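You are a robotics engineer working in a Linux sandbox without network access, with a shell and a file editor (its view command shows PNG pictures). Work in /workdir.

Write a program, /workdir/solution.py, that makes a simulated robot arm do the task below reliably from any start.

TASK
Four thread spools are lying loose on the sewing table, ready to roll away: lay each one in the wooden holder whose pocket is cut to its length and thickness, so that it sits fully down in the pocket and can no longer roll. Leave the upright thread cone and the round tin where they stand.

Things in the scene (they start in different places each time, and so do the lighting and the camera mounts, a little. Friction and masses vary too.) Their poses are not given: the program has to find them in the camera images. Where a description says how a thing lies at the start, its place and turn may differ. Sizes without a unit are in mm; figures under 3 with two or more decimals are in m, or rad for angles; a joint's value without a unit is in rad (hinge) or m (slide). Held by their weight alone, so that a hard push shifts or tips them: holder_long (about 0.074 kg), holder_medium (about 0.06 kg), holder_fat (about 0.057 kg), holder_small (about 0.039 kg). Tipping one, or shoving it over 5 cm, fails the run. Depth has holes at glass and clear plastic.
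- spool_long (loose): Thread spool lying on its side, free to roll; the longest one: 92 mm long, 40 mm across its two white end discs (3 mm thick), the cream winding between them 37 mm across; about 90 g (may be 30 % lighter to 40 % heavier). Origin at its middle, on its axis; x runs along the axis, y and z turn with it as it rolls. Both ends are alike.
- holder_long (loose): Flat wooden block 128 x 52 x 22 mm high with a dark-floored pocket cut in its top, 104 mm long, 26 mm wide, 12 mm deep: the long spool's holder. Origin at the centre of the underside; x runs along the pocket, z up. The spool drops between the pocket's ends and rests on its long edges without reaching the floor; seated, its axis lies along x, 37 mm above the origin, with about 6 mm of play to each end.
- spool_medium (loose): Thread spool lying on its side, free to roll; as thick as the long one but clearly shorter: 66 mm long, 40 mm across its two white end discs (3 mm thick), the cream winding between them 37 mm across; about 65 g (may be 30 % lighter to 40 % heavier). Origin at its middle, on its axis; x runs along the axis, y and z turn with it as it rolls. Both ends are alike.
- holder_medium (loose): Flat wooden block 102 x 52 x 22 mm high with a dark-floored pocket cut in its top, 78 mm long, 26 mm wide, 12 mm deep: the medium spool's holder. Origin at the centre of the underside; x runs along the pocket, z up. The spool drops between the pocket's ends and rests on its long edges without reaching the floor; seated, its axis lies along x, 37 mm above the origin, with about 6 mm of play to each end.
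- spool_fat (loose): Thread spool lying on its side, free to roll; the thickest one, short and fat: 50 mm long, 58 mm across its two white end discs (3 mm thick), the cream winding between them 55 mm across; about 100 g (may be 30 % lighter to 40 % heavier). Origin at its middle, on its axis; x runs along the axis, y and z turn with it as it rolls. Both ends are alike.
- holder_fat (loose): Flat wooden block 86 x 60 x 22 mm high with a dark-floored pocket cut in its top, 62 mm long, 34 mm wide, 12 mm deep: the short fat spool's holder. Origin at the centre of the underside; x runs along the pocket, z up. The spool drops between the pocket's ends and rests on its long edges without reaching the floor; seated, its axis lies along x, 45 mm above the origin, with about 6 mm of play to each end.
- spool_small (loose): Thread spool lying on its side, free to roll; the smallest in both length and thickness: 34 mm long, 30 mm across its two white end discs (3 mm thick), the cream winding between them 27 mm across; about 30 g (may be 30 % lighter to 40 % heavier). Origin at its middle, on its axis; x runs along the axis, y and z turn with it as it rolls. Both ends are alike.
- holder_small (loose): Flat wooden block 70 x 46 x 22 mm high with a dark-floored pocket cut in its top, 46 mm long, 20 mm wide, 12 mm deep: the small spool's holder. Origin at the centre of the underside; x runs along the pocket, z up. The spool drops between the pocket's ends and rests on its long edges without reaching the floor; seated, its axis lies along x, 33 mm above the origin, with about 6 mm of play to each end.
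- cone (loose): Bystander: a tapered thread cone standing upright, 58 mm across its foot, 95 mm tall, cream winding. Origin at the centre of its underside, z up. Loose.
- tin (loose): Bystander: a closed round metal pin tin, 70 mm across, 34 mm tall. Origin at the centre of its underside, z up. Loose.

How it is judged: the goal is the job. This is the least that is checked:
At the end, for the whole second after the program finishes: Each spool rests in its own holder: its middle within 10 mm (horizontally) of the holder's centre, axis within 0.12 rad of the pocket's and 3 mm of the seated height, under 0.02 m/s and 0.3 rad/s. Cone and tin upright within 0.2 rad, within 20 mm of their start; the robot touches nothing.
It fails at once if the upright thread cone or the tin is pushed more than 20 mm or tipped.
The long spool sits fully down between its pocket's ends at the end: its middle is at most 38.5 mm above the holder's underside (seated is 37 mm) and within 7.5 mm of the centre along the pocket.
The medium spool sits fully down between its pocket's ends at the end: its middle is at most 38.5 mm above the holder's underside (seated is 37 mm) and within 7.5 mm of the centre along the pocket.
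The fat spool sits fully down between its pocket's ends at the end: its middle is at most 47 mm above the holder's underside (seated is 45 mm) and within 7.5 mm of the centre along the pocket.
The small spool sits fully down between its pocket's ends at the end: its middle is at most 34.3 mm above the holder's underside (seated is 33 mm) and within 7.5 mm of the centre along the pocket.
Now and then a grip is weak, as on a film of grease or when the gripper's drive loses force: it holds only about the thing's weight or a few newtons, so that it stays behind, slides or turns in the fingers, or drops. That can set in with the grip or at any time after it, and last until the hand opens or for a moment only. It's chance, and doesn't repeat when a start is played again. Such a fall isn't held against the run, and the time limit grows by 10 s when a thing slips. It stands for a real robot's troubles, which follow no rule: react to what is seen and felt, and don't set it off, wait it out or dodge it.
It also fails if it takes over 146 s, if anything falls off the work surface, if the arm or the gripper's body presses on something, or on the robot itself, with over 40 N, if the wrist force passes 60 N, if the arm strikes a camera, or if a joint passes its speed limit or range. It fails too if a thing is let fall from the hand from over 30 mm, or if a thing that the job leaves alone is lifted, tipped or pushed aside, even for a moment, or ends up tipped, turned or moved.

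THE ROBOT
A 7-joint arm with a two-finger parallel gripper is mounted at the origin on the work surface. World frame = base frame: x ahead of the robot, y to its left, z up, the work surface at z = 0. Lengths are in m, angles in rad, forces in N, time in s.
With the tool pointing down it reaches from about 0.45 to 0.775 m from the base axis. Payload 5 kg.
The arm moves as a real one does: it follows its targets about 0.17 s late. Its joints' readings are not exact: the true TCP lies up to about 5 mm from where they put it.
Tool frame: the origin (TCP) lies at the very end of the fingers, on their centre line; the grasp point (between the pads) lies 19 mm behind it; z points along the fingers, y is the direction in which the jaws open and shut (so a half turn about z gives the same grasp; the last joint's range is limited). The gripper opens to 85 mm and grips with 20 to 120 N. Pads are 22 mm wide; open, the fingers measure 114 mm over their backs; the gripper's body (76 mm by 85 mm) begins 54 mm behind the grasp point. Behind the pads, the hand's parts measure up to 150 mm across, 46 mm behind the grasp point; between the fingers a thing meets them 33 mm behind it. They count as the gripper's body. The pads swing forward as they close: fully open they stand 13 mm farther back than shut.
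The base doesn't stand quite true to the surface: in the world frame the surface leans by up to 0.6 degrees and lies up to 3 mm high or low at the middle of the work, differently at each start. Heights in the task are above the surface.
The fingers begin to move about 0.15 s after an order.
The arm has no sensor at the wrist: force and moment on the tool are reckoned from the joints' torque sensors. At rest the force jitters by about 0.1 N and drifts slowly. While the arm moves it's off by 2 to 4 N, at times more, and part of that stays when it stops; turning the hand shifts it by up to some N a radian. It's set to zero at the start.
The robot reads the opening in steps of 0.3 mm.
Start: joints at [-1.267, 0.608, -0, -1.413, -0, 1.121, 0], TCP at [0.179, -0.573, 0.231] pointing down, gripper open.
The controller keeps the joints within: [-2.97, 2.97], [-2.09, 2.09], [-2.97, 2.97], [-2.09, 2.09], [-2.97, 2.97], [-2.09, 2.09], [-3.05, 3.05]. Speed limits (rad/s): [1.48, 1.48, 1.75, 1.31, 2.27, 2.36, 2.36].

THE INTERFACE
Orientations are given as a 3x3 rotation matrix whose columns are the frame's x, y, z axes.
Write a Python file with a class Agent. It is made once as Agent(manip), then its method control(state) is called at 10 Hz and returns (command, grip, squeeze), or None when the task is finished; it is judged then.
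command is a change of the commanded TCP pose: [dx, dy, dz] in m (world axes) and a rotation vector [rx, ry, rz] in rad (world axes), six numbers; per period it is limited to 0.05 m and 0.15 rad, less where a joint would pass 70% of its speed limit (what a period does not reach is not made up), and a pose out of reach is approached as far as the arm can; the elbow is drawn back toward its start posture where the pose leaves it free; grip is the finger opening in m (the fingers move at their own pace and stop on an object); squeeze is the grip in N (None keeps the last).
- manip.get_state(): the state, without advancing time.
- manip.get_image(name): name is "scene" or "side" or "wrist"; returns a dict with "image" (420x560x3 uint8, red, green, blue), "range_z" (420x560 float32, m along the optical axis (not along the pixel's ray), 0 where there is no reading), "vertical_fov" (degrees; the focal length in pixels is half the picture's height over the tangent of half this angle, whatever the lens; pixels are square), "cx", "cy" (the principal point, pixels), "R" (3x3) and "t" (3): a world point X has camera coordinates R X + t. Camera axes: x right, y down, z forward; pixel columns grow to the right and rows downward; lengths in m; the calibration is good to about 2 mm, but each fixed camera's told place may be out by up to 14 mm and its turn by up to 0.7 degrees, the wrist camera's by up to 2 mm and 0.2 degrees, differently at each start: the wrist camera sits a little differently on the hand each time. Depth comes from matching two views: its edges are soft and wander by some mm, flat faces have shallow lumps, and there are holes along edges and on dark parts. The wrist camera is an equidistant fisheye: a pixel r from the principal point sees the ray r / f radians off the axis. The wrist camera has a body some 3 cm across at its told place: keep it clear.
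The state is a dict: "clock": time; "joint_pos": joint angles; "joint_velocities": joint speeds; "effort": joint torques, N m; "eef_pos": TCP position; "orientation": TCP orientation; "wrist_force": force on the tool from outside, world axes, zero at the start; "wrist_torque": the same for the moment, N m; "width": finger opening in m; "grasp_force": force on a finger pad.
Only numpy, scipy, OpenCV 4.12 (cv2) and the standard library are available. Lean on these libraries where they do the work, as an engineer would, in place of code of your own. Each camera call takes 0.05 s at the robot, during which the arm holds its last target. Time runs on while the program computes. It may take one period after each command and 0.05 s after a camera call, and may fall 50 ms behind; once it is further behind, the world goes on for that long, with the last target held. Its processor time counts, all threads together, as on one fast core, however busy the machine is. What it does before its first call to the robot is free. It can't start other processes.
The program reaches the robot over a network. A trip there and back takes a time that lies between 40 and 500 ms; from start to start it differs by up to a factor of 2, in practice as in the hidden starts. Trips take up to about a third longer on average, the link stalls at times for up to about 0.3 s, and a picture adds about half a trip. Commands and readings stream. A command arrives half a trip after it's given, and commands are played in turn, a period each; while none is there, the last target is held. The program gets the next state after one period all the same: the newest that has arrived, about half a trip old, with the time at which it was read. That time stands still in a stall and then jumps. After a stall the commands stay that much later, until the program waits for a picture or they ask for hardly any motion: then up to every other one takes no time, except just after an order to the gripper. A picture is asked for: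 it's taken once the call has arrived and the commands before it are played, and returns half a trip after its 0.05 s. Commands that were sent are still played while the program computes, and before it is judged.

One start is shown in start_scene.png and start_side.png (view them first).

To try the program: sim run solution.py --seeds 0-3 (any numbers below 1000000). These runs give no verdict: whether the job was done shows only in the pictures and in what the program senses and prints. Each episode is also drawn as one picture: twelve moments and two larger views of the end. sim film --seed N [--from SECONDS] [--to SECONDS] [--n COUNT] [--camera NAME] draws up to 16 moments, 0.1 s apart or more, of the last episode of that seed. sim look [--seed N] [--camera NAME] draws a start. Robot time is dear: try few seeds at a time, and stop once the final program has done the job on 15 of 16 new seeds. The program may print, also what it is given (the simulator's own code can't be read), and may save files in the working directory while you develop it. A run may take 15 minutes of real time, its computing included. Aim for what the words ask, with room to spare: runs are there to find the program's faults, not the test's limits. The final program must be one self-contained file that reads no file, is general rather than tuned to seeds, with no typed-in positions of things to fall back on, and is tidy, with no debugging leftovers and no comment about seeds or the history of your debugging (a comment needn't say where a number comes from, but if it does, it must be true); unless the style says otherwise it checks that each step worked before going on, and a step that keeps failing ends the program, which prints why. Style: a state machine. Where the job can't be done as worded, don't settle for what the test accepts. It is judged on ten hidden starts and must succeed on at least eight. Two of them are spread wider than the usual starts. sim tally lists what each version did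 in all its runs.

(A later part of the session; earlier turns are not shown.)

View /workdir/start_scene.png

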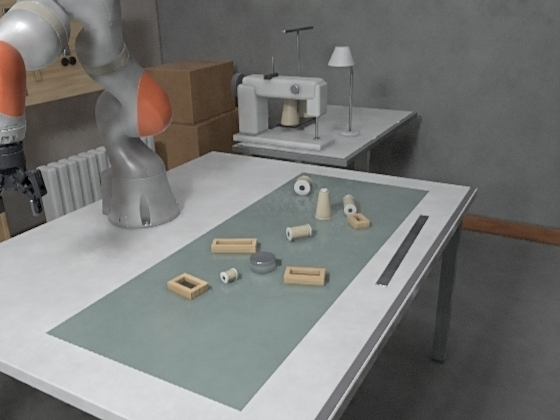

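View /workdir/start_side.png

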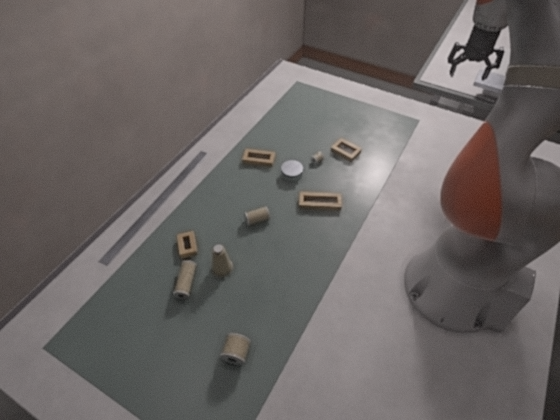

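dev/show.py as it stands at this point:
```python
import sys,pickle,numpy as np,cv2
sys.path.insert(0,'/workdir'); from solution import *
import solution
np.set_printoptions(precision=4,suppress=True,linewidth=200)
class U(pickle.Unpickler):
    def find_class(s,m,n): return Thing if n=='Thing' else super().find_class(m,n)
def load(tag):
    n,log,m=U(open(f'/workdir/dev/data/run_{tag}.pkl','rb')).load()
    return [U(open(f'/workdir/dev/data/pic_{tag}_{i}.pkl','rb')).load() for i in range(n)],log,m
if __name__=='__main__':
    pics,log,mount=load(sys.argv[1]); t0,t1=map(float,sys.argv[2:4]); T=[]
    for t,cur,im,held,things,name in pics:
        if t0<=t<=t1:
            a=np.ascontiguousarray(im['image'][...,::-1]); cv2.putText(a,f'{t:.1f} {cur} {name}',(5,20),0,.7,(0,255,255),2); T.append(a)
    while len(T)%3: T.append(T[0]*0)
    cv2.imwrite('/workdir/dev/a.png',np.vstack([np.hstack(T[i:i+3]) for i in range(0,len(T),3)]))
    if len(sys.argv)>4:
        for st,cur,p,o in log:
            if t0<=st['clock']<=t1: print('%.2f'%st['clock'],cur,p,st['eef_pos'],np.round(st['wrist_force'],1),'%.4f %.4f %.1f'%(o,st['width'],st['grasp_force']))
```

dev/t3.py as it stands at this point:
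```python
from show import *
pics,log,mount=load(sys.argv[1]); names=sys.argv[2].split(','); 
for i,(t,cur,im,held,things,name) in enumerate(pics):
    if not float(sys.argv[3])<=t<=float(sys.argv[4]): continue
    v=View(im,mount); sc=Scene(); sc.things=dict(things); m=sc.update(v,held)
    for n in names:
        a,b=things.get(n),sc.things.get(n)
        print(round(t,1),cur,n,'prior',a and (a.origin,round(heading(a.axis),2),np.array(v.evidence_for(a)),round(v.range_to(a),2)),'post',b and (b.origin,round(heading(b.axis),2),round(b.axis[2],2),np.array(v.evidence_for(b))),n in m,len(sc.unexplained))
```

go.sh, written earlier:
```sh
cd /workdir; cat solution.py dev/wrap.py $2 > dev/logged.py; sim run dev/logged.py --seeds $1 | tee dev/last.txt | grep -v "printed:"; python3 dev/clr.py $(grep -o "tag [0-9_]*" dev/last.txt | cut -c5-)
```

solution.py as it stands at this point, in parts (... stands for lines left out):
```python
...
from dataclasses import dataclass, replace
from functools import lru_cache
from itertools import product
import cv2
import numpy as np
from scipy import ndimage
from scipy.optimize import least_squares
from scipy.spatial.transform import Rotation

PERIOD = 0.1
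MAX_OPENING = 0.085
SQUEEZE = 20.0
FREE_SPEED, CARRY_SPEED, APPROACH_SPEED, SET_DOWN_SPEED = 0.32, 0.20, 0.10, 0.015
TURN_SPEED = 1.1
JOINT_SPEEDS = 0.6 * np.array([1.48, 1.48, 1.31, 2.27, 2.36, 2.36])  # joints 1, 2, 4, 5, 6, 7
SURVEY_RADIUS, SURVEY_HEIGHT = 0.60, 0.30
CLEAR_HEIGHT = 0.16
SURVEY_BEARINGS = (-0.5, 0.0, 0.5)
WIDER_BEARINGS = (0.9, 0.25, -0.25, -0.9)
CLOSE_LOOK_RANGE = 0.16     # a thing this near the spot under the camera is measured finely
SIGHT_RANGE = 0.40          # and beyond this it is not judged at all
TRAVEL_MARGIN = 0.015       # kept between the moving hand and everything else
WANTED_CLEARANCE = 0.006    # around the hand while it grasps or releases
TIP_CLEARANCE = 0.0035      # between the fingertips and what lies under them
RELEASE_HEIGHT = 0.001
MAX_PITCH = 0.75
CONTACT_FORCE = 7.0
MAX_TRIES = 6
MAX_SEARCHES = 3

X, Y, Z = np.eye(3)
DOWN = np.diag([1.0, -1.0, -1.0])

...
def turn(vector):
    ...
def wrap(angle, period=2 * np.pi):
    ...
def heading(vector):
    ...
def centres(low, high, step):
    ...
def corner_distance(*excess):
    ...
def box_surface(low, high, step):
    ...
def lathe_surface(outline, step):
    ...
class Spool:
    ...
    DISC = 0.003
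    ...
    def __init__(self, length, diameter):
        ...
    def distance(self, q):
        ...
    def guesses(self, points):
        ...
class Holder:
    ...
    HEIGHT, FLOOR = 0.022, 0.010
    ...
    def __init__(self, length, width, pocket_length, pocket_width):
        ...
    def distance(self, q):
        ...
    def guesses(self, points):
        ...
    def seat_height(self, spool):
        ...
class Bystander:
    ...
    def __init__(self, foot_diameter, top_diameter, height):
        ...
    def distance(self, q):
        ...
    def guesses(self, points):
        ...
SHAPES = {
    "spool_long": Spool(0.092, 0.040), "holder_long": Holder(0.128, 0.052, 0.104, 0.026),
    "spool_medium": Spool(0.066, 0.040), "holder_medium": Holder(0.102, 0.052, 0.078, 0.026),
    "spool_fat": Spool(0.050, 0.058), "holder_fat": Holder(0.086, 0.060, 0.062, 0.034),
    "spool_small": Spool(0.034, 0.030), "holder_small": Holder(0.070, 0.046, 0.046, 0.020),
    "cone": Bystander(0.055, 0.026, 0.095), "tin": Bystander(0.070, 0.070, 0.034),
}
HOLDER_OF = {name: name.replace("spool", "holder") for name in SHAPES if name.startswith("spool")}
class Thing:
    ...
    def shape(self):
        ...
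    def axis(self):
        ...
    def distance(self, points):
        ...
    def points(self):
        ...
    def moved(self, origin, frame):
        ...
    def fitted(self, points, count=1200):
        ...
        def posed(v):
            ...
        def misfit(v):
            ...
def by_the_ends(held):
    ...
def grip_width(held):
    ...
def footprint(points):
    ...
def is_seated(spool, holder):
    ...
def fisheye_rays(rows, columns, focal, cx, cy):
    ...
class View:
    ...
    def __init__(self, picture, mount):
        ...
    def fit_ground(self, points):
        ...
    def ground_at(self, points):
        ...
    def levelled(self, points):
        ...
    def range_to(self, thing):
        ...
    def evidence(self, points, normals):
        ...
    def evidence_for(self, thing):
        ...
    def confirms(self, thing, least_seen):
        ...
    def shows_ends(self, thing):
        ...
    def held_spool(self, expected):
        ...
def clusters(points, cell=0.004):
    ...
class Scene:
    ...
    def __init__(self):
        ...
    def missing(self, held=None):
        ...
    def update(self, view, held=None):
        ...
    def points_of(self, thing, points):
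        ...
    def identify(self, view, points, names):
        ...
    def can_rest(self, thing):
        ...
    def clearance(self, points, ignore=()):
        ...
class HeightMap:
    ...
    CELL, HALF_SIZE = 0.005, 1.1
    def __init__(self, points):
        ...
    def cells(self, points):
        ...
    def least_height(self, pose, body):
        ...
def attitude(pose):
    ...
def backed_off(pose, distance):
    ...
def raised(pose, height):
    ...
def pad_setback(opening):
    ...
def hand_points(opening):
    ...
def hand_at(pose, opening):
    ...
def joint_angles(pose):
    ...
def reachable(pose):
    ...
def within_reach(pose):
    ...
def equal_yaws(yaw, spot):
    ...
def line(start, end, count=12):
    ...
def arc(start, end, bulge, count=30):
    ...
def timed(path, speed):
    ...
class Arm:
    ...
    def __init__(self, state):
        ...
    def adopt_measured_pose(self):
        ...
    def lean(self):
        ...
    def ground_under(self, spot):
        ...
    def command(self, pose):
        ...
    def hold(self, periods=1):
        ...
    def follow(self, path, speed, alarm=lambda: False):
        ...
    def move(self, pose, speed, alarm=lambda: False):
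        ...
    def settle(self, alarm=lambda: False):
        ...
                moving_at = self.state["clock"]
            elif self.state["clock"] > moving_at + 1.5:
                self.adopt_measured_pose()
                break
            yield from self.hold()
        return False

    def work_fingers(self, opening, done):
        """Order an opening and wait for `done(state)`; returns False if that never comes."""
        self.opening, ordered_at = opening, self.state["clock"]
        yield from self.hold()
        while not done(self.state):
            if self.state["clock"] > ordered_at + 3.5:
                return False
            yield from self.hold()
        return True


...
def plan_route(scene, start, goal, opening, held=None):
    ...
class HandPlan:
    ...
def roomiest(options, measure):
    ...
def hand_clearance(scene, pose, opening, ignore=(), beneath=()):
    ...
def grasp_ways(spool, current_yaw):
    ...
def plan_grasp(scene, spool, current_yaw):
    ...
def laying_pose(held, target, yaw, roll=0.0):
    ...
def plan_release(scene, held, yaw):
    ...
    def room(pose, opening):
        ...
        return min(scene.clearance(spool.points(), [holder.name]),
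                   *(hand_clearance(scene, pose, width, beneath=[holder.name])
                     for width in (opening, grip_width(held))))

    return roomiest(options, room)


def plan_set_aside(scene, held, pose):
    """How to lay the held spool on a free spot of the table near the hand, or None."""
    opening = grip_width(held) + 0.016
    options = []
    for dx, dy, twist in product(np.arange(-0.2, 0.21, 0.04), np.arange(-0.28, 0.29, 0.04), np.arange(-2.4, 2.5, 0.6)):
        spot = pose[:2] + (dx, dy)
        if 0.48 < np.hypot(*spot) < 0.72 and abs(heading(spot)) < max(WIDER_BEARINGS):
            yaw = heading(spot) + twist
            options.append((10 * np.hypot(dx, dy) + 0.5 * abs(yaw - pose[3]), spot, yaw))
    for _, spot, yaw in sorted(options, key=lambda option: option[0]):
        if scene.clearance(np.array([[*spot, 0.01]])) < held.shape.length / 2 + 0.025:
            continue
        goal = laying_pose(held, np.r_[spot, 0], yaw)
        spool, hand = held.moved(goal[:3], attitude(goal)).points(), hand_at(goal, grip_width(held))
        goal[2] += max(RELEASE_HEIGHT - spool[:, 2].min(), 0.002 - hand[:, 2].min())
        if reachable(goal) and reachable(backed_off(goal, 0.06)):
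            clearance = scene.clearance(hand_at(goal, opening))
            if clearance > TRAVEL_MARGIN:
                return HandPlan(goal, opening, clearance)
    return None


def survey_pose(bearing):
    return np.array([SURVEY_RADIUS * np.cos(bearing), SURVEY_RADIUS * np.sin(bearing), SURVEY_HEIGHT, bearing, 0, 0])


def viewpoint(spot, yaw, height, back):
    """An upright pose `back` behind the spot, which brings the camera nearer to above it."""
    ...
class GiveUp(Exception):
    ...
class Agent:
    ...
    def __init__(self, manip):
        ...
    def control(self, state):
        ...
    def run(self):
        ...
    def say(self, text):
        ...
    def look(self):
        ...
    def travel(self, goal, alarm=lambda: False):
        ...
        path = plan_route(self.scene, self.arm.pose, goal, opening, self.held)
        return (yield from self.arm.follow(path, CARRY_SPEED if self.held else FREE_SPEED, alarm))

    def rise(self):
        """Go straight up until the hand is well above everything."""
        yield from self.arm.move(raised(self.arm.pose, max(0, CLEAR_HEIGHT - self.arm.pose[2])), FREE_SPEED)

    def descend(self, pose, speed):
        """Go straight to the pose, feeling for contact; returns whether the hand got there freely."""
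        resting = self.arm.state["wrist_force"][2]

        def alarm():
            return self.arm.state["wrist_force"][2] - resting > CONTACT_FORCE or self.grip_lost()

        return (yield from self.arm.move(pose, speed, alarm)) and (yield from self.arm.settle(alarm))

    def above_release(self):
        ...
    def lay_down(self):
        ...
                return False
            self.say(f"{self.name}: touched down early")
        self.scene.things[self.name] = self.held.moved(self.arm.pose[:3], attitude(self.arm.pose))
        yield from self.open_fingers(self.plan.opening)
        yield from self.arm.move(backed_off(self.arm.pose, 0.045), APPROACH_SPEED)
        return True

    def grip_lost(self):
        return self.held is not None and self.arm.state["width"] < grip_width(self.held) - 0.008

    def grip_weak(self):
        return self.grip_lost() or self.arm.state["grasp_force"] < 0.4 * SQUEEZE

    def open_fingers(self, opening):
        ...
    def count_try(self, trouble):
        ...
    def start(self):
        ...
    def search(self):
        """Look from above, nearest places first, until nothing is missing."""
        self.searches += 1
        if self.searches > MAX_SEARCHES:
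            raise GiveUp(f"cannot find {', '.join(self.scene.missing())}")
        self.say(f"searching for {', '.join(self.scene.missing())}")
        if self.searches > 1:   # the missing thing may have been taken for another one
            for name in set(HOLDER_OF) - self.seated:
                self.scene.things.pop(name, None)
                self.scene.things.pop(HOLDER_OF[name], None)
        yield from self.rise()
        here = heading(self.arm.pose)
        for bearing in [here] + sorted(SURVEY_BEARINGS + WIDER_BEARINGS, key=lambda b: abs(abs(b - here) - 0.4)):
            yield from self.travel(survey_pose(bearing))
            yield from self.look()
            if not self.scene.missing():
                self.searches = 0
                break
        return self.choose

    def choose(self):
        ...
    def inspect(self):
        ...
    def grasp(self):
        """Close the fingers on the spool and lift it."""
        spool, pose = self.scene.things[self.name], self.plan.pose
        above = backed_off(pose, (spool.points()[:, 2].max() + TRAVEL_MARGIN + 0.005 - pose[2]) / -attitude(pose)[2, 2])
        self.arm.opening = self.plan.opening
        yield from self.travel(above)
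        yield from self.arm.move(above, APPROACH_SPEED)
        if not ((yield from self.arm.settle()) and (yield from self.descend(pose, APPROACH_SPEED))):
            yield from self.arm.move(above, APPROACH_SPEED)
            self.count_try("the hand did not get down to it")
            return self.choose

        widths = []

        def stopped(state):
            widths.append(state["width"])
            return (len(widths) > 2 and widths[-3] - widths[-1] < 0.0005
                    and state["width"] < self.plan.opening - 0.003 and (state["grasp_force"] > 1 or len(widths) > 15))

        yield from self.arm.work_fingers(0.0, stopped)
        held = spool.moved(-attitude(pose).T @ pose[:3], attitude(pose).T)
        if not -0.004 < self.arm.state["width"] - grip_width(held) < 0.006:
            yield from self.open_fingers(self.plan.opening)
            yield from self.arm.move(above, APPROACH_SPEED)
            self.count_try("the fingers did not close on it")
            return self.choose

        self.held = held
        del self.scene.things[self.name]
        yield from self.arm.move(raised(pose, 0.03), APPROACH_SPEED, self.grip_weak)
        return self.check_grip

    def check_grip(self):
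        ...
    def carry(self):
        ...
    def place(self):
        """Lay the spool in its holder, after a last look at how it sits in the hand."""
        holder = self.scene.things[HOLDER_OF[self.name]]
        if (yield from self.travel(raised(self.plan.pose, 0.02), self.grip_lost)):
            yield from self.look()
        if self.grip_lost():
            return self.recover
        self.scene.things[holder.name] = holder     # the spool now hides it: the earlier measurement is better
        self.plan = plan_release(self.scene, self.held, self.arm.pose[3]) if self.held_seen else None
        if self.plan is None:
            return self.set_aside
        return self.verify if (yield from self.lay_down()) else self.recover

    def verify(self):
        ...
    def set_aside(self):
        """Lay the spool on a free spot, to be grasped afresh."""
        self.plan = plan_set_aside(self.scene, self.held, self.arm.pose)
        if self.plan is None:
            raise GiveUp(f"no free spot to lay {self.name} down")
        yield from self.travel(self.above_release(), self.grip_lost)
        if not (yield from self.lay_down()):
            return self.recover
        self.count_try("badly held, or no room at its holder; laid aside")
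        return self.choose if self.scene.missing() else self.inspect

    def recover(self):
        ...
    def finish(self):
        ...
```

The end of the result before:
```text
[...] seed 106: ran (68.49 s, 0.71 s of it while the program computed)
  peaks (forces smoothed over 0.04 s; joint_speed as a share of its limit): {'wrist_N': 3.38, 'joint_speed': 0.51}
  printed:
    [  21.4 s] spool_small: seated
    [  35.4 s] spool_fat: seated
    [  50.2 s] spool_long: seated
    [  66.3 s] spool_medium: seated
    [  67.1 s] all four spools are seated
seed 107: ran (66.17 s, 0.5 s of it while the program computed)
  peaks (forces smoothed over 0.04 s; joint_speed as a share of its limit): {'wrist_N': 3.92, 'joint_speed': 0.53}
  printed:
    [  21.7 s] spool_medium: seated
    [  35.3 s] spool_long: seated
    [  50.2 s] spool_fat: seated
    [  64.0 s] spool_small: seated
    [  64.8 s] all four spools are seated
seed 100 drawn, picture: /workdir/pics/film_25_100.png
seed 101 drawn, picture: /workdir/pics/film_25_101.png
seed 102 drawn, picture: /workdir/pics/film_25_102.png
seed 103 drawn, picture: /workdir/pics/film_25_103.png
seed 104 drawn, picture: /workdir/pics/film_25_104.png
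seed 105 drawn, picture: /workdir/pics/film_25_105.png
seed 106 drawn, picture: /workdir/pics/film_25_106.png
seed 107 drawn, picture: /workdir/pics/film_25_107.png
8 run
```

```bash
cd /workdir; sim film --seed 104 --from 37 --to 41.7 --n 16 --camera wrist; sim film --seed 104 --from 37 --to 41.7 --n 8 --camera scene;  sim film --seed 105 --from 30 --to 39 --n 16 --camera wrist
```

View /workdir/pics/film_25_104.png

```text
picture: /workdir/pics/part_1_104.png
picture: /workdir/pics/part_2_104.png
picture: /workdir/pics/part_3_105.png
```

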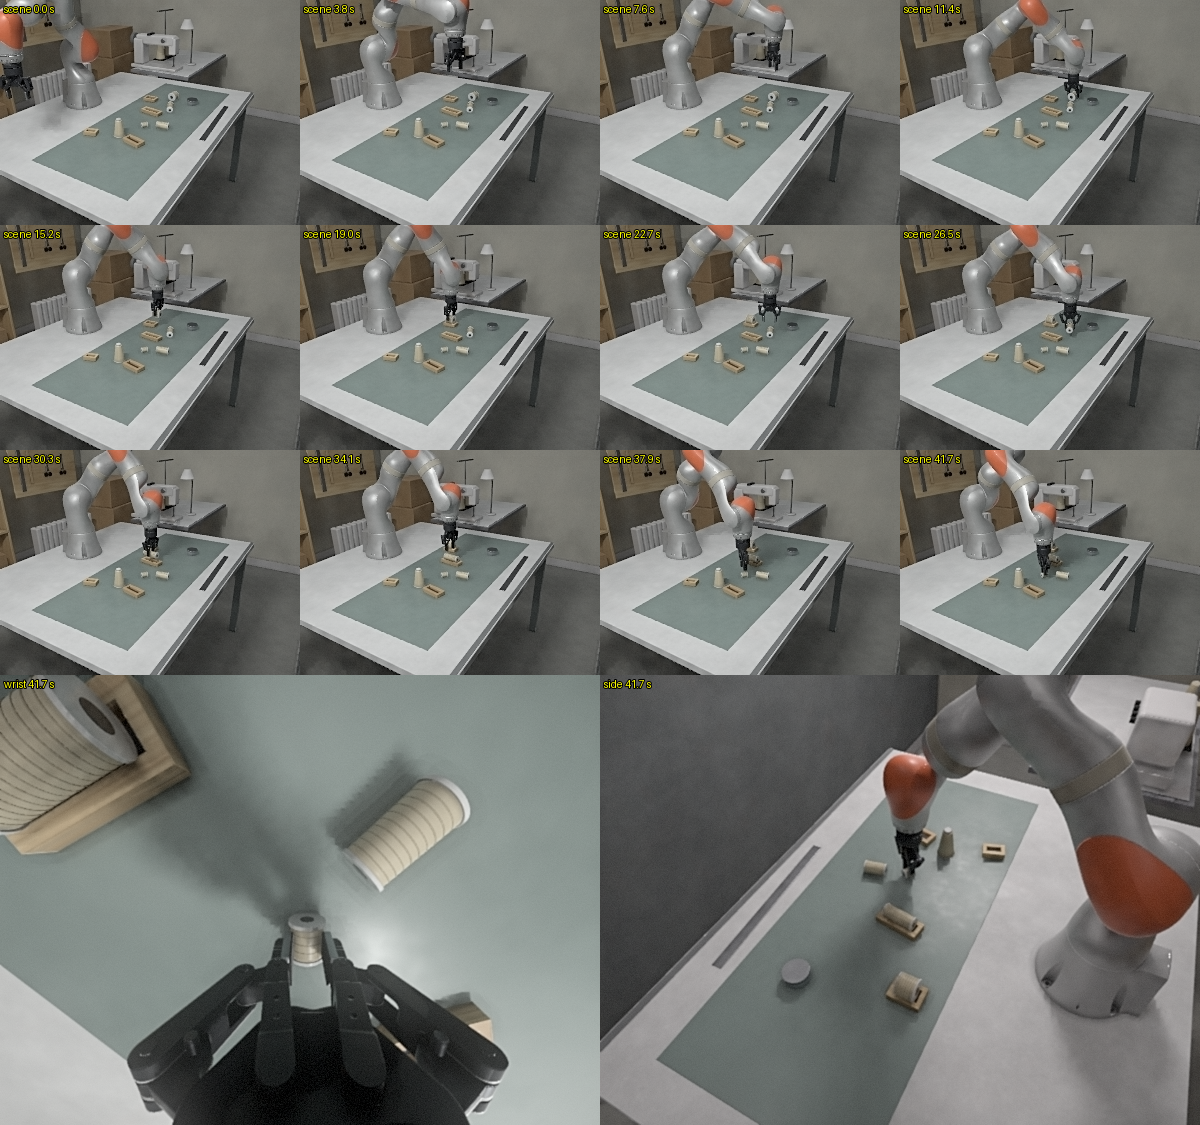

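View /workdir/pics/part_1_104.png

View /workdir/pics/part_3_105.png

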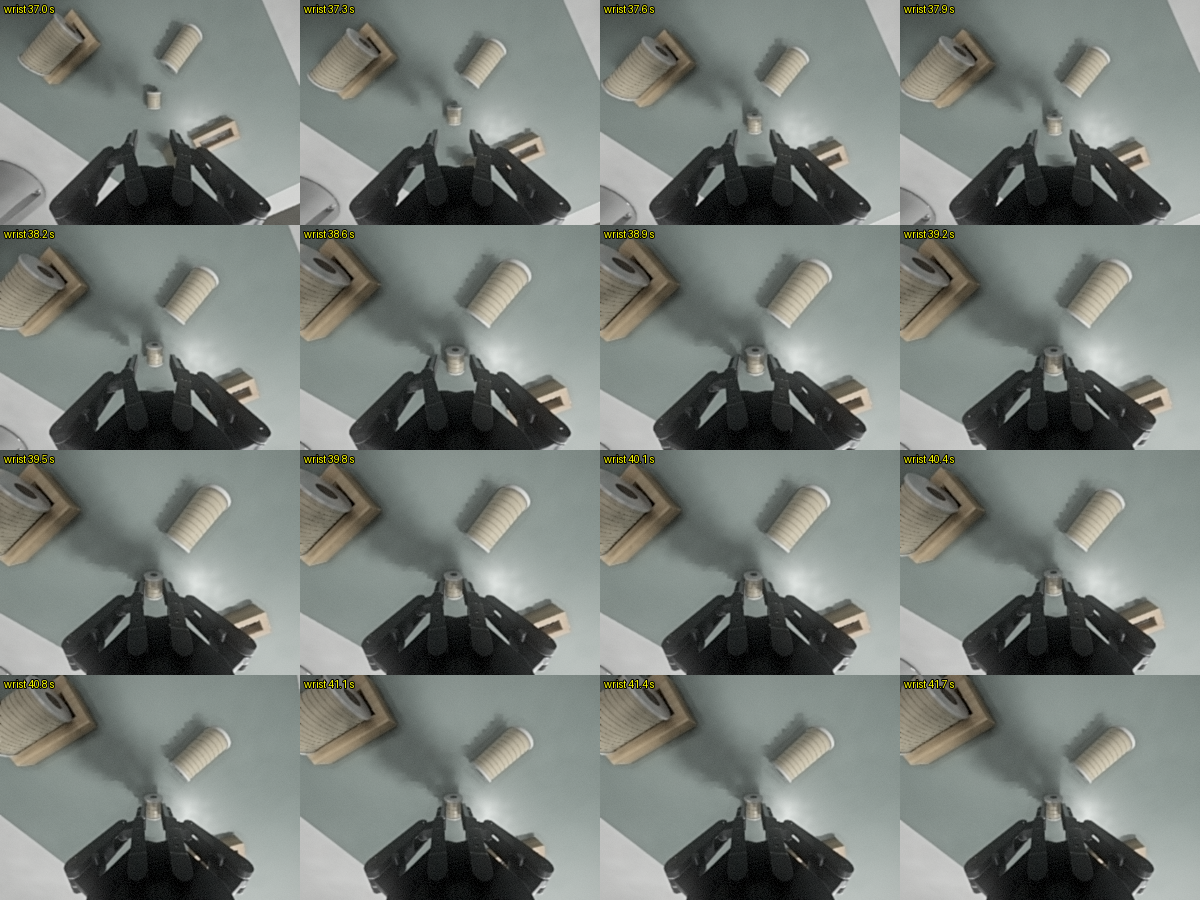

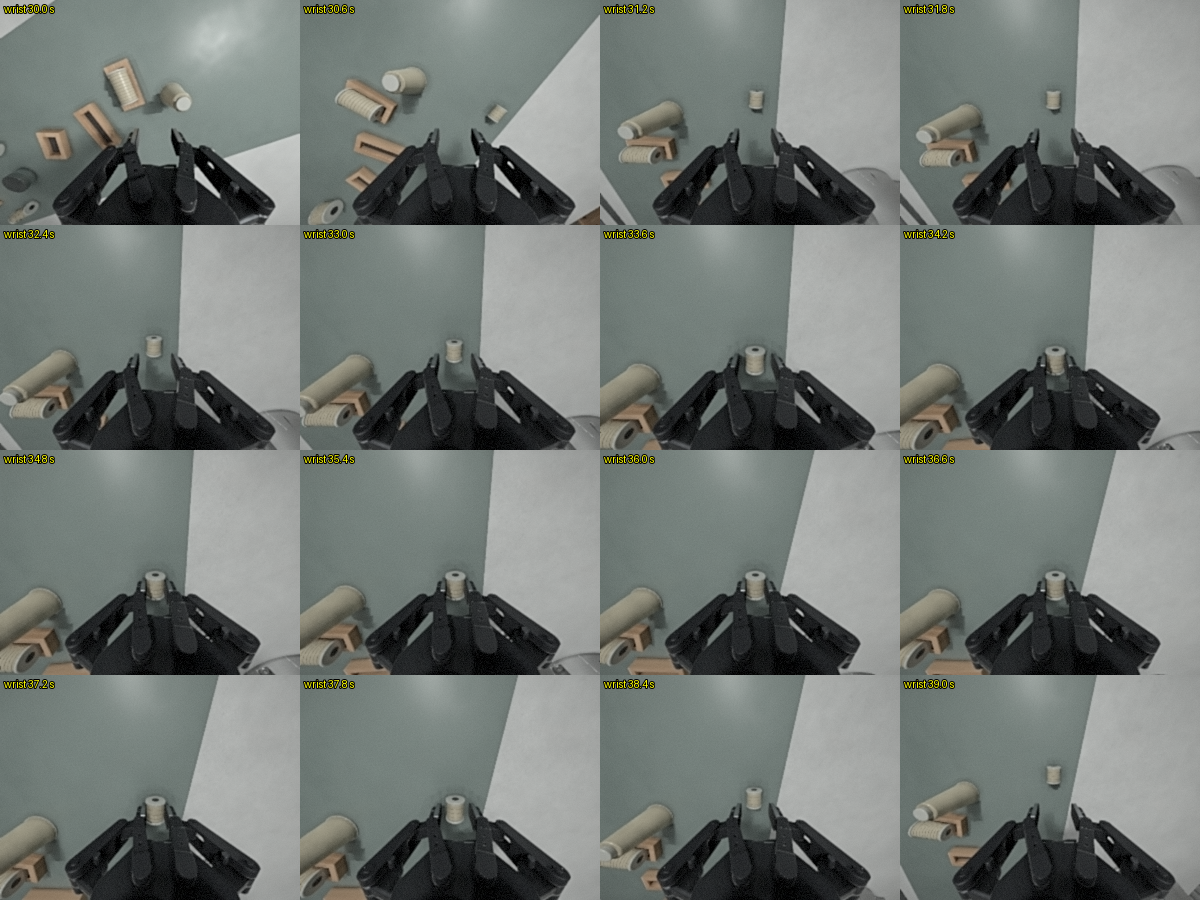

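```bash
cd /workdir; python3 - <<'E'
s=open('solution.py').read()
def R(a,b):
    global s
    assert s.count(a)==1,a
    s=s.replace(a,b)
R("FREE_SPEED, CARRY_SPEED, APPROACH_SPEED, SET_DOWN_SPEED = 0.32, 0.20, 0.10, 0.015","FREE_SPEED, CARRY_SPEED, APPROACH_SPEED = 0.32, 0.20, 0.08")
R("CONTACT_FORCE = 7.0","CREEP_LEAD = 0.0015         # how far the command may run ahead of the hand while it feels for contact\nTOUCH_FORCE, BUMP_FORCE = 4.0, 7.0     # taken for contact while creeping, and while approaching")
R('''    def work_fingers''','''    def creep_down(self, height, alarm):
        """Sink to the height, never far ahead of the measured hand, so that a contact stays light
        however late it is reported; returns False if the alarm went or the hand made no headway."""
        advanced_at = self.state["clock"]
        while True:
            measured = self.state["eef_pos"][2] - self.ground_under(self.pose)[2]
            if alarm() or self.state["clock"] > advanced_at + 2.0:
                yield self.command(raised(self.pose, measured - self.pose[2]))
                return False
            if measured < height + 0.0004:
                return True
            step = np.clip(self.pose[2] - max(height, measured - CREEP_LEAD), 0, CREEP_LEAD / 2)
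            if step > 0.0001:
                advanced_at = self.state["clock"]
            yield self.command(raised(self.pose, -step))

    def work_fingers''')
a=s.index("def plan_set_aside"); b=s.index("def survey_pose")
s=s[:a]+'''def on_the_table(held, pose):
    """The pose at the height where the held spool, or else a fingertip, all but touches the table."""
    spool, hand = held.moved(pose[:3], attitude(pose)).points(), hand_at(pose, grip_width(held))
    return raised(pose, max(RELEASE_HEIGHT - spool[:, 2].min(), 0.002 - hand[:, 2].min()))


def plan_set_aside(scene, held, pose):
    """How to lay the held spool on a free spot of the table near the hand, or None."""
    opening, pitch = grip_width(held) + 0.016, laying_pose(held, np.zeros(3), 0)[4]
    options = []
    for dx, dy, twist in product(0.04 * np.arange(-5, 6), 0.04 * np.arange(-7, 8), 0.6 * np.arange(-3, 4)):
        spot = pose[:2] + (dx, dy)
        if 0.44 < np.hypot(*spot) < 0.75 and abs(heading(spot)) < max(WIDER_BEARINGS):
            options.append((10 * np.hypot(dx, dy) + 0.5 * abs(twist), np.r_[spot, 0, pose[3] + twist, pitch, 0]))
    for _, goal in sorted(options, key=lambda option: option[0]):
        if scene.clearance(goal[None, :3] + 0.01 * Z) < held.shape.radius + 0.02:
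            continue
        goal = on_the_table(held, goal)
        if reachable(goal) and reachable(backed_off(goal, 0.06)):
            spool = held.moved(goal[:3], attitude(goal)).points()
            clearance = scene.clearance(np.vstack([spool, hand_at(goal, opening)]))
            if clearance > 0.01:
                return HandPlan(goal, opening, clearance)
    return None


'''+s[b:]
a=s.index("    def descend"); b=s.index("    def grip_lost")
s=s[:a]+'''    def contact_alarm(self, force):
        """An alarm that goes when the hand is pushed up by `force` more than now, or loses the spool."""
        resting = self.arm.state["wrist_force"][2]
        return lambda: self.arm.state["wrist_force"][2] - resting > force or self.grip_lost()

    def hover(self):
        """Go to above the planned release and look once more at how the spool sits in the hand."""
        if (yield from self.travel(raised(self.plan.pose, 0.02 + self.unknown_hang()), self.grip_lost)):
            yield from self.look()

    def unknown_hang(self):
        return 0.0 if self.held_seen else self.held.shape.length / 2

    def lay_down(self):
        """From above the planned pose: lower the spool, let go, back away; returns False if it fell."""
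        above = raised(self.plan.pose, 0.01 + self.unknown_hang())
        for _ in range(2):
            yield from self.arm.move(above, APPROACH_SPEED, self.grip_lost)
            if (yield from self.arm.settle(self.grip_lost)) or self.grip_lost():
                break
        else:
            raise GiveUp(f"the arm does not reach the place for {self.name}")
        if not (yield from self.arm.creep_down(self.plan.pose[2], self.contact_alarm(TOUCH_FORCE))):
            if self.grip_lost():
                return False
            self.say(f"{self.name}: touched down early")
        self.scene.things[self.name] = self.held.moved(self.arm.pose[:3], attitude(self.arm.pose))
        yield from self.open_fingers(self.plan.opening)
        yield from self.arm.move(backed_off(self.arm.pose, 0.045), APPROACH_SPEED)
        return True

'''+s[b:]
R('''        if not ((yield from self.arm.settle()) and (yield from self.descend(pose, APPROACH_SPEED))):
''','''        arrived = yield from self.arm.settle()
        bump = self.contact_alarm(BUMP_FORCE)
        if not (arrived and (yield from self.arm.move(pose, APPROACH_SPEED, bump))
                and (yield from self.arm.settle(bump))):
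''')
R('''        if (yield from self.travel(raised(self.plan.pose, 0.02), self.grip_lost)):
            yield from self.look()
''','''        yield from self.hover()
''')
R('''"""Lay the spool in its holder, after a last look at how it sits in the hand."""''','''"""Lay the spool in its holder."""''')
R('''        yield from self.travel(self.above_release(), self.grip_lost)
''','''        yield from self.hover()
        if self.grip_lost():
            return self.recover
        self.plan.pose = on_the_table(self.held, self.plan.pose)
''')
open('solution.py','w').write(s)
s=open('dev/wrap.py').read()
s=s.replace("                was=s.cur","                if s.cur=='set_aside': s.say('   aside: seen %s %s %s w %.4f F %.1f'%(s.held_seen,s.held.origin*1000, s.held.axis, s.arm.state['width'], s.arm.state['grasp_force']))\n                was=s.cur")
open('dev/wrap.py','w').write(s)
E
cat > dev/fault4.py <<'E'

Logged = Agent
class Agent(Logged):
    """Aims 9 mm too low: once on the table, and in every holder."""
    def __init__(s,m):
        Logged.__init__(s,m); s.first=True
    def carry(s):
        if s.first: s.first=False; return s.set_aside
        return (yield from Logged.carry(s))
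    def lay_down(s):
        s.plan.pose=raised(s.plan.pose,-.009); s.say('INJECT low')
        if s.cur=='set_aside':
            real=s.contact_alarm
            def pressing(force):
                al=real(force); return lambda: al() and s.arm.state['wrist_force'][2]-r0>force
            r0=s.arm.state['wrist_force'][2]
        return (yield from Logged.lay_down(s))
E
sed -i 's/-.009/-.007/' dev/fault4.py; bash dev/go.sh 104-105 dev/fault4.py
```

```text
seed 104: ran (78.38 s, 0.78 s of it while the program computed)
  peaks (forces smoothed over 0.04 s; joint_speed as a share of its limit): {'wrist_N': 19.72, 'joint_speed': 0.52}
    [  13.1 s]    aside: seen True [ -0.4907  -2.3341 -17.1406] [ 1.     -0.0055  0.0011] w 0.0544 F 22.1
    [  14.1 s] INJECT low
    [  16.2 s] spool_fat: touched down early
    [  17.4 s] spool_fat: badly held, or no room at its holder; laid aside
    [  25.5 s]    held [  0.0587  -2.2621 -17.1892] [ 1.     -0.0037  0.0022] w 0.0544 F 22
    [  26.8 s] INJECT low
    [  28.9 s] spool_fat: touched down early
    [  31.3 s] spool_fat: seated
    [  31.3 s]    seat [ 0.4631 -0.0264 -0.691 ] [1.     0.0051 0.0059]
    [  40.2 s]    held [ -0.0271  -2.1816 -12.874 ] [ 1.     -0.0022  0.002 ] w 0.0361 F 23
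    [  41.6 s] INJECT low
    [  43.8 s] spool_long: touched down early
    [  46.1 s] spool_long: seated
    [  46.1 s]    seat [-0.9205  0.035  -0.6695] [-1.     -0.0056  0.0022]
    [  54.7 s]    held [-0.2242 -2.3322 -8.0729] [ 1.     -0.0037  0.0046] w 0.0261 F 23
    [  56.1 s] INJECT low
    [  58.3 s] spool_small: touched down early
    [  60.6 s] spool_small: seated
    [  60.6 s]    seat [ 0.2747 -0.0857 -0.2551] [ 1.     -0.0004  0.0025]
    [  69.0 s]    held [  0.0489  -2.2249 -13.1258] [ 1.     -0.003   0.0038] w 0.0364 F 14
    [  70.4 s] INJECT low
    [  73.8 s] spool_medium: touched down early
    [  76.2 s] spool_medium: seated
    [  76.2 s]    seat [-0.0018 -0.0444 -0.6328] [-1.     -0.0028  0.0022]
    [  77.0 s] all four spools are seated
    tag 1992690_20499 sta@0.0 ins@6.9 gra@8.9 che@12.3 car@13.1 set@13.1 ins@17.4 gra@18.7 che@22.3 car@23.1 pla@25.5 ver@30.1 ins@31.3 gra@33.4 che@36.6 car@37.3 pla@40.2 ver@45.0 ins@46.1 gra@48.1 che@51.2 car@52.0 pla@54.7 ver@59.5 ins@60.6 gra@62.7 che@65.9 car@66.7 pla@69.0 ver@75.0 fin@76.2
seed 105: ran (97.15 s, 0.7 s of it while the program computed)
  peaks (forces smoothed over 0.04 s; joint_speed as a share of its limit): {'wrist_N': 15.7, 'joint_speed': 0.54}
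    [   7.0 s] searching for spool_small
    [  21.8 s]    aside: seen True [ -0.0516  -0.0022 -10.7259] [ 1.     -0.0036 -0.002 ] w 0.0361 F 23.5
    [  23.0 s] INJECT low
    [  25.2 s] spool_medium: touched down early
    [  26.4 s] spool_medium: badly held, or no room at its holder; laid aside
    [  31.2 s]    aside: seen True [  0.0991   0.0067 -10.5232] [ 1.     -0.0022  0.001 ] w 0.0367 F 2.3
    [  32.8 s] spool_medium: slipped from the hand
    [  41.4 s]    held [  0.2558   0.0605 -12.8901] [1.     0.0012 0.0019] w 0.0361 F 23
    [  42.7 s] INJECT low
    [  45.0 s] spool_medium: touched down early
    [  47.4 s] spool_medium: seated
    [  47.4 s]    seat [-0.323  -0.0468 -0.7231] [-1.      0.005   0.0023]
    [  59.2 s]    held [-0.1925 -0.0407 -7.8312] [-1.      0.0016 -0.0021] w 0.0261 F 23
    [  60.6 s] INJECT low
    [  62.8 s] spool_small: touched down early
    [  65.2 s] spool_small: seated
    [  65.2 s]    seat [-0.4569  0.2623 -0.534 ] [-1.      0.0044  0.    ]
    [  74.9 s]    held [ -0.2792   0.0102 -12.8864] [ 1.     -0.0042 -0.0002] w 0.0361 F 23
    [  76.3 s] INJECT low
    [  78.5 s] spool_long: touched down early
    [  80.8 s] spool_long: seated
    [  80.8 s]    seat [ 0.2797 -0.1148 -0.5743] [ 1.     -0.0027  0.0018]
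    [  89.1 s]    held [  0.1435   0.1652 -17.1191] [ 1.     -0.0006 -0.0011] w 0.0544 F 22
    [  90.4 s] INJECT low
    [  92.6 s] spool_fat: touched down early
    [  95.0 s] spool_fat: seated
    [  95.0 s]    seat [-0.8656 -0.1674 -0.5323] [-1.      0.0017  0.0013]
    [  95.8 s] all four spools are seated
    tag 1992683_20500 sta@0.0 sea@7.0 ins@16.4 gra@18.3 che@21.1 car@21.8 set@21.8 ins@26.4 gra@27.6 che@30.4 set@31.2 rec@32.4 ins@34.3 gra@35.5 che@38.8 car@39.6 pla@41.4 ver@46.2 ins@47.4 gra@49.7 che@52.8 car@53.6 pla@59.2 ver@64.0 ins@65.2 gra@67.5 che@70.7 car@71.5 pla@74.9 ver@79.7 ins@80.8 gra@82.8 che@86.2 car@86.9 pla@89.1 ver@93.8 fin@95.0
seed 104 drawn, picture: /workdir/pics/film_27_104.png
seed 105 drawn, picture: /workdir/pics/film_27_105.png
2 run
1992690_20499 {'other': (19.5, 'holder_long', 'carry', 38.2), 'cone': (14.7, 'cone', 'inspect', 61.5), 'tin': (48.9, 'tin', 'grasp', 11.3)}
1992683_20500 {'other': (7.7, 'holder_medium', 'grasp', 20.3), 'cone': (23.0, 'cone', 'inspect', 48.0), 'tin': (19.9, 'tin', 'carry', 72.7)}
```

```bash
cd /workdir; python3 dev/show.py 1992690_20499 64.5 74.5 x | awk '{printf "%s %s %s %s | ",$1,$(NF-3),$(NF-1),$NF; if(NR%6==0)print ""}'; echo; python3 dev/t3.py 1992683_20500 spool_small 0 17;  python3 dev/show.py 1992683_20500 1 17
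```

View /workdir/dev/a.png

```text
64.54 1.1] 0.0599 0.0 | 64.64 1.4] 0.0599 0.0 | 64.74 1.3] 0.0599 0.0 | 64.84 1.2] 0.0599 0.0 | 64.94 1.2] 0.0599 0.0 | 65.04 ] 0.0480 0.0 | 
65.14 3.8] 0.0361 23.5 | 65.24 2.9] 0.0361 23.5 | 65.34 ] 0.0361 23.5 | 65.44 1.6] 0.0364 16.4 | 65.54 -0.6] 0.0364 14.2 | 65.64 -1.8] 0.0364 14.1 | 
65.74 -2.3] 0.0364 14.1 | 65.84 -2.2] 0.0364 14.1 | 65.94 ] 0.0364 14.1 | 66.04 -2.5] 0.0364 14.1 | 66.14 -2.4] 0.0364 14.1 | 66.24 -2.6] 0.0364 14.1 | 
66.34 -2.5] 0.0364 14.1 | 66.44 -2.5] 0.0364 14.1 | 66.68 -2.2] 0.0364 14.1 | 66.78 -2.3] 0.0364 14.1 | 66.88 -1.6] 0.0364 14.1 | 66.98 -1.2] 0.0364 14.1 | 
67.08 -1.3] 0.0364 14.1 | 67.18 -0.4] 0.0364 14.1 | 67.28 -1.8] 0.0364 14.1 | 67.38 -0.7] 0.0364 14.1 | 67.48 -0.7] 0.0364 14.1 | 67.58 -1.6] 0.0364 14.1 | 
67.68 -1.7] 0.0364 14.1 | 67.78 -2.5] 0.0364 14.1 | 67.88 -2.4] 0.0364 14.1 | 67.98 -1.8] 0.0364 14.1 | 68.08 -1.8] 0.0364 14.1 | 68.18 -1.1] 0.0364 14.1 | 
68.28 0.2] 0.0364 14.1 | 68.38 0.1] 0.0364 14.1 | 68.48 ] 0.0364 14.1 | 68.58 ] 0.0364 14.1 | 68.68 -1.2] 0.0364 14.1 | 68.78 -1.4] 0.0364 14.1 | 
69.03 -1.3] 0.0364 14.1 | 69.12 -1.3] 0.0364 14.1 | 69.22 -0.8] 0.0364 14.1 | 69.33 0.1] 0.0364 14.1 | 69.42 0.6] 0.0364 14.1 | 69.53 0.5] 0.0364 14.1 | 
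69.62 -0.3] 0.0364 14.1 | 69.72 0.4] 0.0364 14.1 | 69.83 0.2] 0.0364 14.1 | 69.92 0.8] 0.0364 14.1 | 70.03 0.8] 0.0364 14.1 | 70.12 0.8] 0.0364 14.1 | 
70.37 0.7] 0.0364 14.1 | 70.47 0.9] 0.0364 14.1 | 70.57 1.6] 0.0364 14.1 | 70.67 2.3] 0.0364 14.1 | 70.77 2.3] 0.0364 14.1 | 70.87 2.2] 0.0364 14.1 | 
70.97 1.6] 0.0364 14.1 | 71.07 1.4] 0.0364 14.1 | 71.17 0.9] 0.0364 14.1 | 71.27 0.7] 0.0364 14.1 | 71.37 -0.5] 0.0364 14.1 | 71.47 -0.9] 0.0364 14.1 | 
71.57 -0.8] 0.0364 14.1 | 71.67 -0.4] 0.0364 14.1 | 71.77 -0.4] 0.0364 14.1 | 71.87 -0.5] 0.0364 14.1 | 71.97 -0.1] 0.0364 14.1 | 72.07 -0.3] 0.0364 14.1 | 
72.17 -0.3] 0.0364 14.1 | 72.27 0.1] 0.0364 14.1 | 72.37 ] 0.0364 14.1 | 72.47 0.1] 0.0364 14.1 | 72.57 ] 0.0364 14.1 | 72.67 0.3] 0.0364 14.1 | 
72.77 1.2] 0.0364 14.2 | 72.87 2.5] 0.0364 14.1 | 72.97 2.8] 0.0364 14.1 | 73.07 2.3] 0.0364 14.1 | 73.17 2.3] 0.0364 14.1 | 73.27 2.5] 0.0364 14.1 | 
73.37 2.3] 0.0364 14.1 | 73.47 2.6] 0.0364 14.1 | 73.57 3.5] 0.0364 14.7 | 73.67 ] 0.0367 15.3 | 73.77 21.8] 0.0367 15.6 | 73.87 13.4] 0.0367 10.5 | 
73.97 6.4] 0.0367 6.6 | 74.07 1.1] 0.0489 0.0 | 74.17 1.2] 0.0531 0.0 | 74.27 0.9] 0.0531 0.0 | 74.37 0.1] 0.0531 0.0 | 74.47 -0.8] 0.0531 0.0 | 

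0.0 start spool_small prior None post (array([ 0.3319, -0.3357,  0.0143]), np.float64(1.51), np.float64(0.03), array([0.9371, 0.0821])) True 865
2.3 start spool_small prior None post None False 1307
4.5 start spool_small prior None post None False 0
6.7 start spool_small prior None post None False 0
8.1 search spool_small prior None post None False 0
9.8 search spool_small prior None post None False 0
12.5 search spool_small prior None post None False 0
14.2 search spool_small prior None post None False 0
16.2 search spool_small prior None post (array([ 0.3291, -0.3369,  0.014 ]), np.float64(1.53), np.float64(0.02), array([0.8476, 0.0112])) True 0
```

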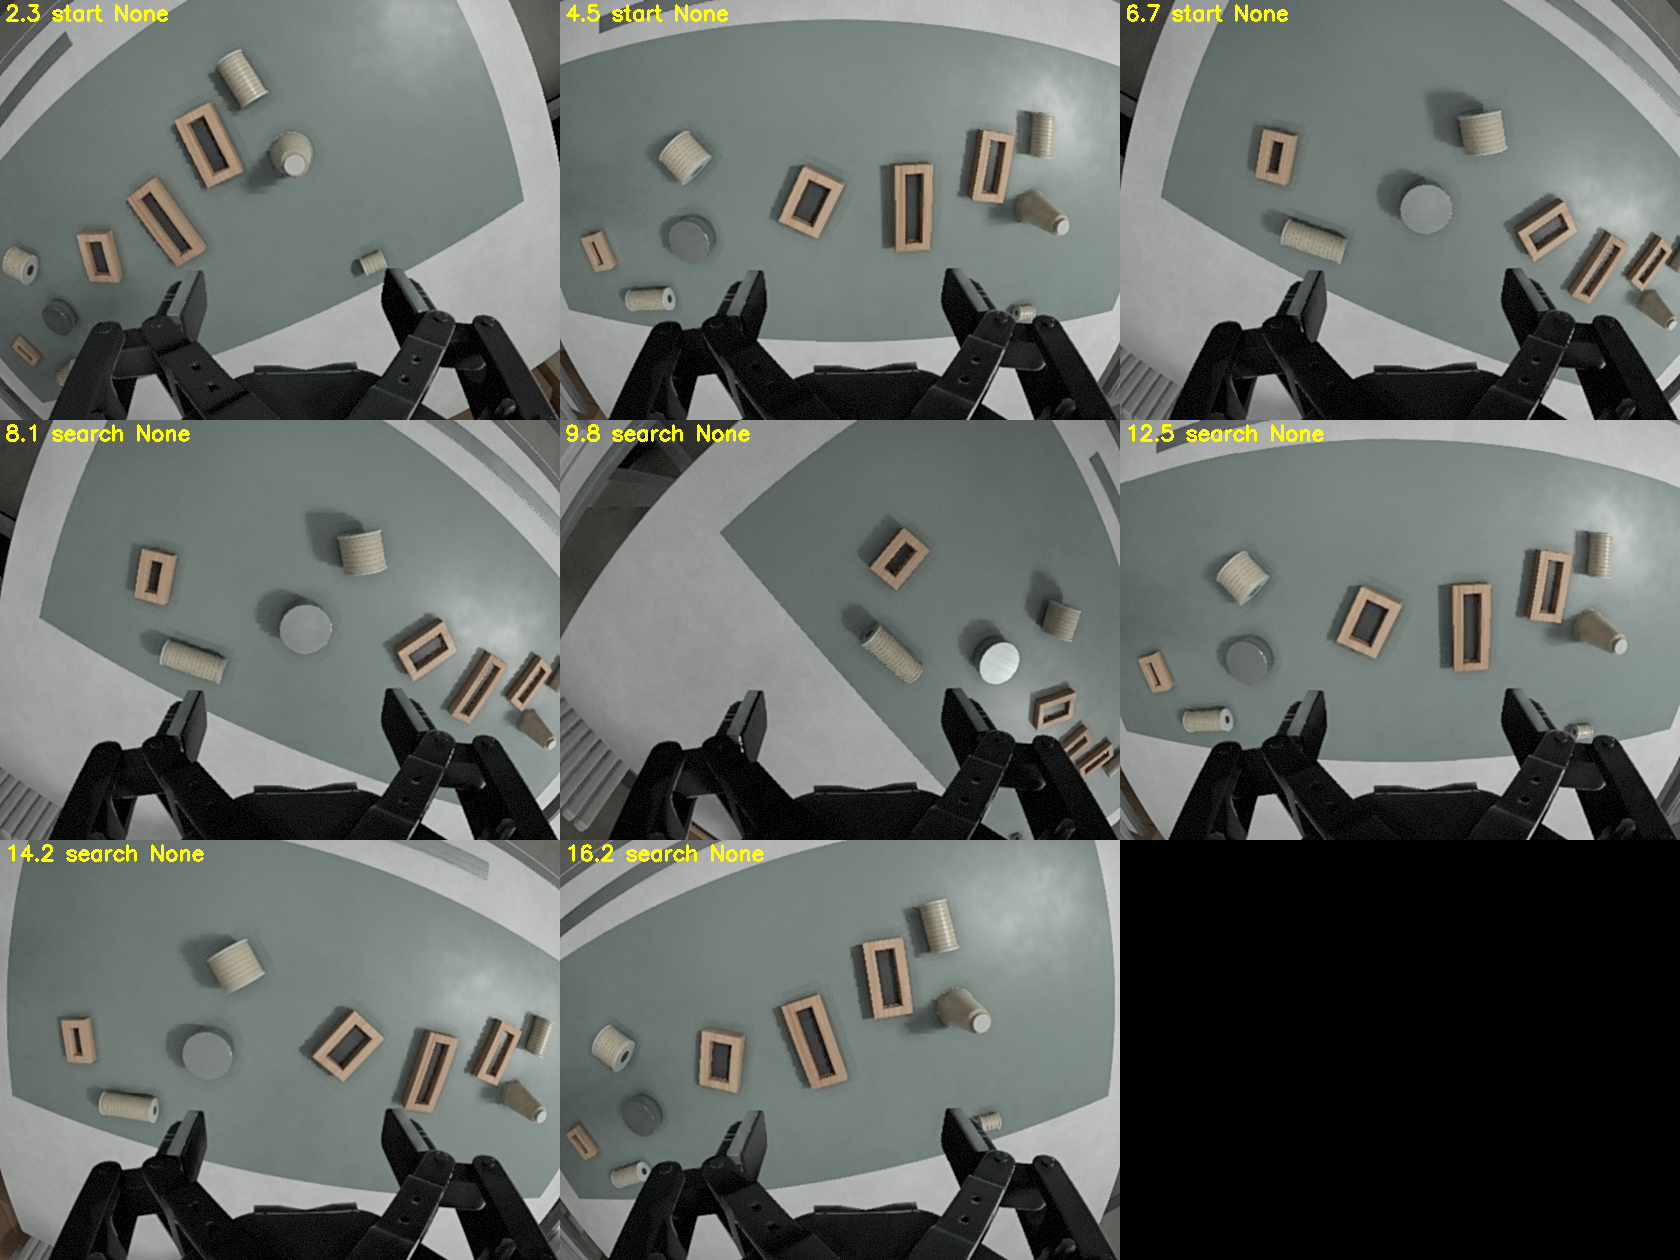

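```bash
cd /workdir; python3 - <<'E'
s=open('solution.py').read()
def R(a,b):
    global s
    assert s.count(a)==1,a
    s=s.replace(a,b)
R("= 0.60, 0.30","= 0.57, 0.34")
R("WIDER_BEARINGS = (0.9, 0.25, -0.25, -0.9)","SEARCH_BEARINGS = (-0.95, -0.65, -0.3, 0.0, 0.3, 0.65, 0.95)")
R("max(WIDER_BEARINGS)","max(SEARCH_BEARINGS)")
R("sorted(SURVEY_BEARINGS + WIDER_BEARINGS, key=lambda b: abs(abs(b - here) - 0.4))","sorted(SEARCH_BEARINGS, key=lambda b: ((b - here) * here < 0, abs(b - here)))")
R('"""Look from above, nearest places first, until nothing is missing."""','"""Look from above, toward the nearer end of the table and then the other, until nothing is missing."""')
open('solution.py','w').write(s)
E
awk 'length>120{print FILENAME": "FNR}' solution.py; sim run solution.py --seeds 200-207 | grep -v -E "printed:|drawn"
```

```text
seed 200: ran (95.92 s, 1.12 s of it while the program computed)
  peaks (forces smoothed over 0.04 s; joint_speed as a share of its limit): {'wrist_N': 15.96, 'joint_speed': 0.43}
    [  24.2 s] spool_medium: seated
    [  31.9 s] spool_fat: slipped from the hand
    [  40.4 s] spool_fat: slipped from the hand
    [  57.0 s] spool_fat: seated
    [  74.4 s] spool_long: seated
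    [  93.7 s] spool_small: seated
    [  94.5 s] all four spools are seated
seed 201: stopped at 146.01 s: out of time (146.01 s, 2.14 s of it while the program computed)
  peaks (forces smoothed over 0.04 s; joint_speed as a share of its limit): {'wrist_N': 3.08, 'joint_speed': 0.47}
    [  23.5 s] spool_long: seated
    [  40.0 s] spool_fat: seated
    [  57.2 s] spool_medium: seated
    [  73.8 s] spool_small: badly held, or no room at its holder; laid aside
    [  88.2 s] spool_small: badly held, or no room at its holder; laid aside
    [ 103.3 s] spool_small: badly held, or no room at its holder; laid aside
    [ 119.7 s] spool_small: badly held, or no room at its holder; laid aside
    [ 134.5 s] spool_small: badly held, or no room at its holder; laid aside
seed 202: ran (77.54 s, 0.95 s of it while the program computed)
  peaks (forces smoothed over 0.04 s; joint_speed as a share of its limit): {'wrist_N': 4.95, 'joint_speed': 0.58}
    [  23.0 s] spool_medium: seated
    [  39.5 s] spool_long: seated
    [  56.2 s] spool_fat: seated
    [  75.4 s] spool_small: seated
    [  76.2 s] all four spools are seated
seed 203: ran (77.39 s, 0.86 s of it while the program computed)
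  peaks (forces smoothed over 0.04 s; joint_speed as a share of its limit): {'wrist_N': 3.35, 'joint_speed': 0.54}
    [  22.7 s] spool_medium: seated
    [  38.5 s] spool_fat: seated
    [  56.6 s] spool_small: seated
    [  75.2 s] spool_long: seated
    [  76.0 s] all four spools are seated
seed 204: ran (82.14 s, 1.58 s of it while the program computed)
  peaks (forces smoothed over 0.04 s; joint_speed as a share of its limit): {'wrist_N': 4.75, 'joint_speed': 0.56}
    [   7.0 s] searching for spool_fat
    [  32.2 s] spool_medium: seated
    [  48.7 s] spool_fat: seated
    [  64.1 s] spool_small: seated
    [  80.0 s] spool_long: seated
    [  80.8 s] all four spools are seated
seed 205: ran (80.24 s, 0.87 s of it while the program computed)
  peaks (forces smoothed over 0.04 s; joint_speed as a share of its limit): {'wrist_N': 3.58, 'joint_speed': 0.55}
    [  23.1 s] spool_long: seated
    [  40.6 s] spool_fat: seated
    [  57.6 s] spool_small: seated
    [  78.1 s] spool_medium: seated
    [  78.9 s] all four spools are seated
seed 206: ran (77.42 s, 0.88 s of it while the program computed)
  peaks (forces smoothed over 0.04 s; joint_speed as a share of its limit): {'wrist_N': 3.64, 'joint_speed': 0.44}
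    [  23.0 s] spool_medium: seated
    [  40.9 s] spool_small: seated
    [  56.9 s] spool_long: seated
    [  75.2 s] spool_fat: seated
    [  76.0 s] all four spools are seated
seed 207: ran (75.06 s, 0.94 s of it while the program computed)
  peaks (forces smoothed over 0.04 s; joint_speed as a share of its limit): {'wrist_N': 4.33, 'joint_speed': 0.56}
    [  24.9 s] spool_medium: seated
    [  42.8 s] spool_fat: seated
    [  58.1 s] spool_small: seated
    [  72.9 s] spool_long: seated
    [  73.7 s] all four spools are seated
8 run
```

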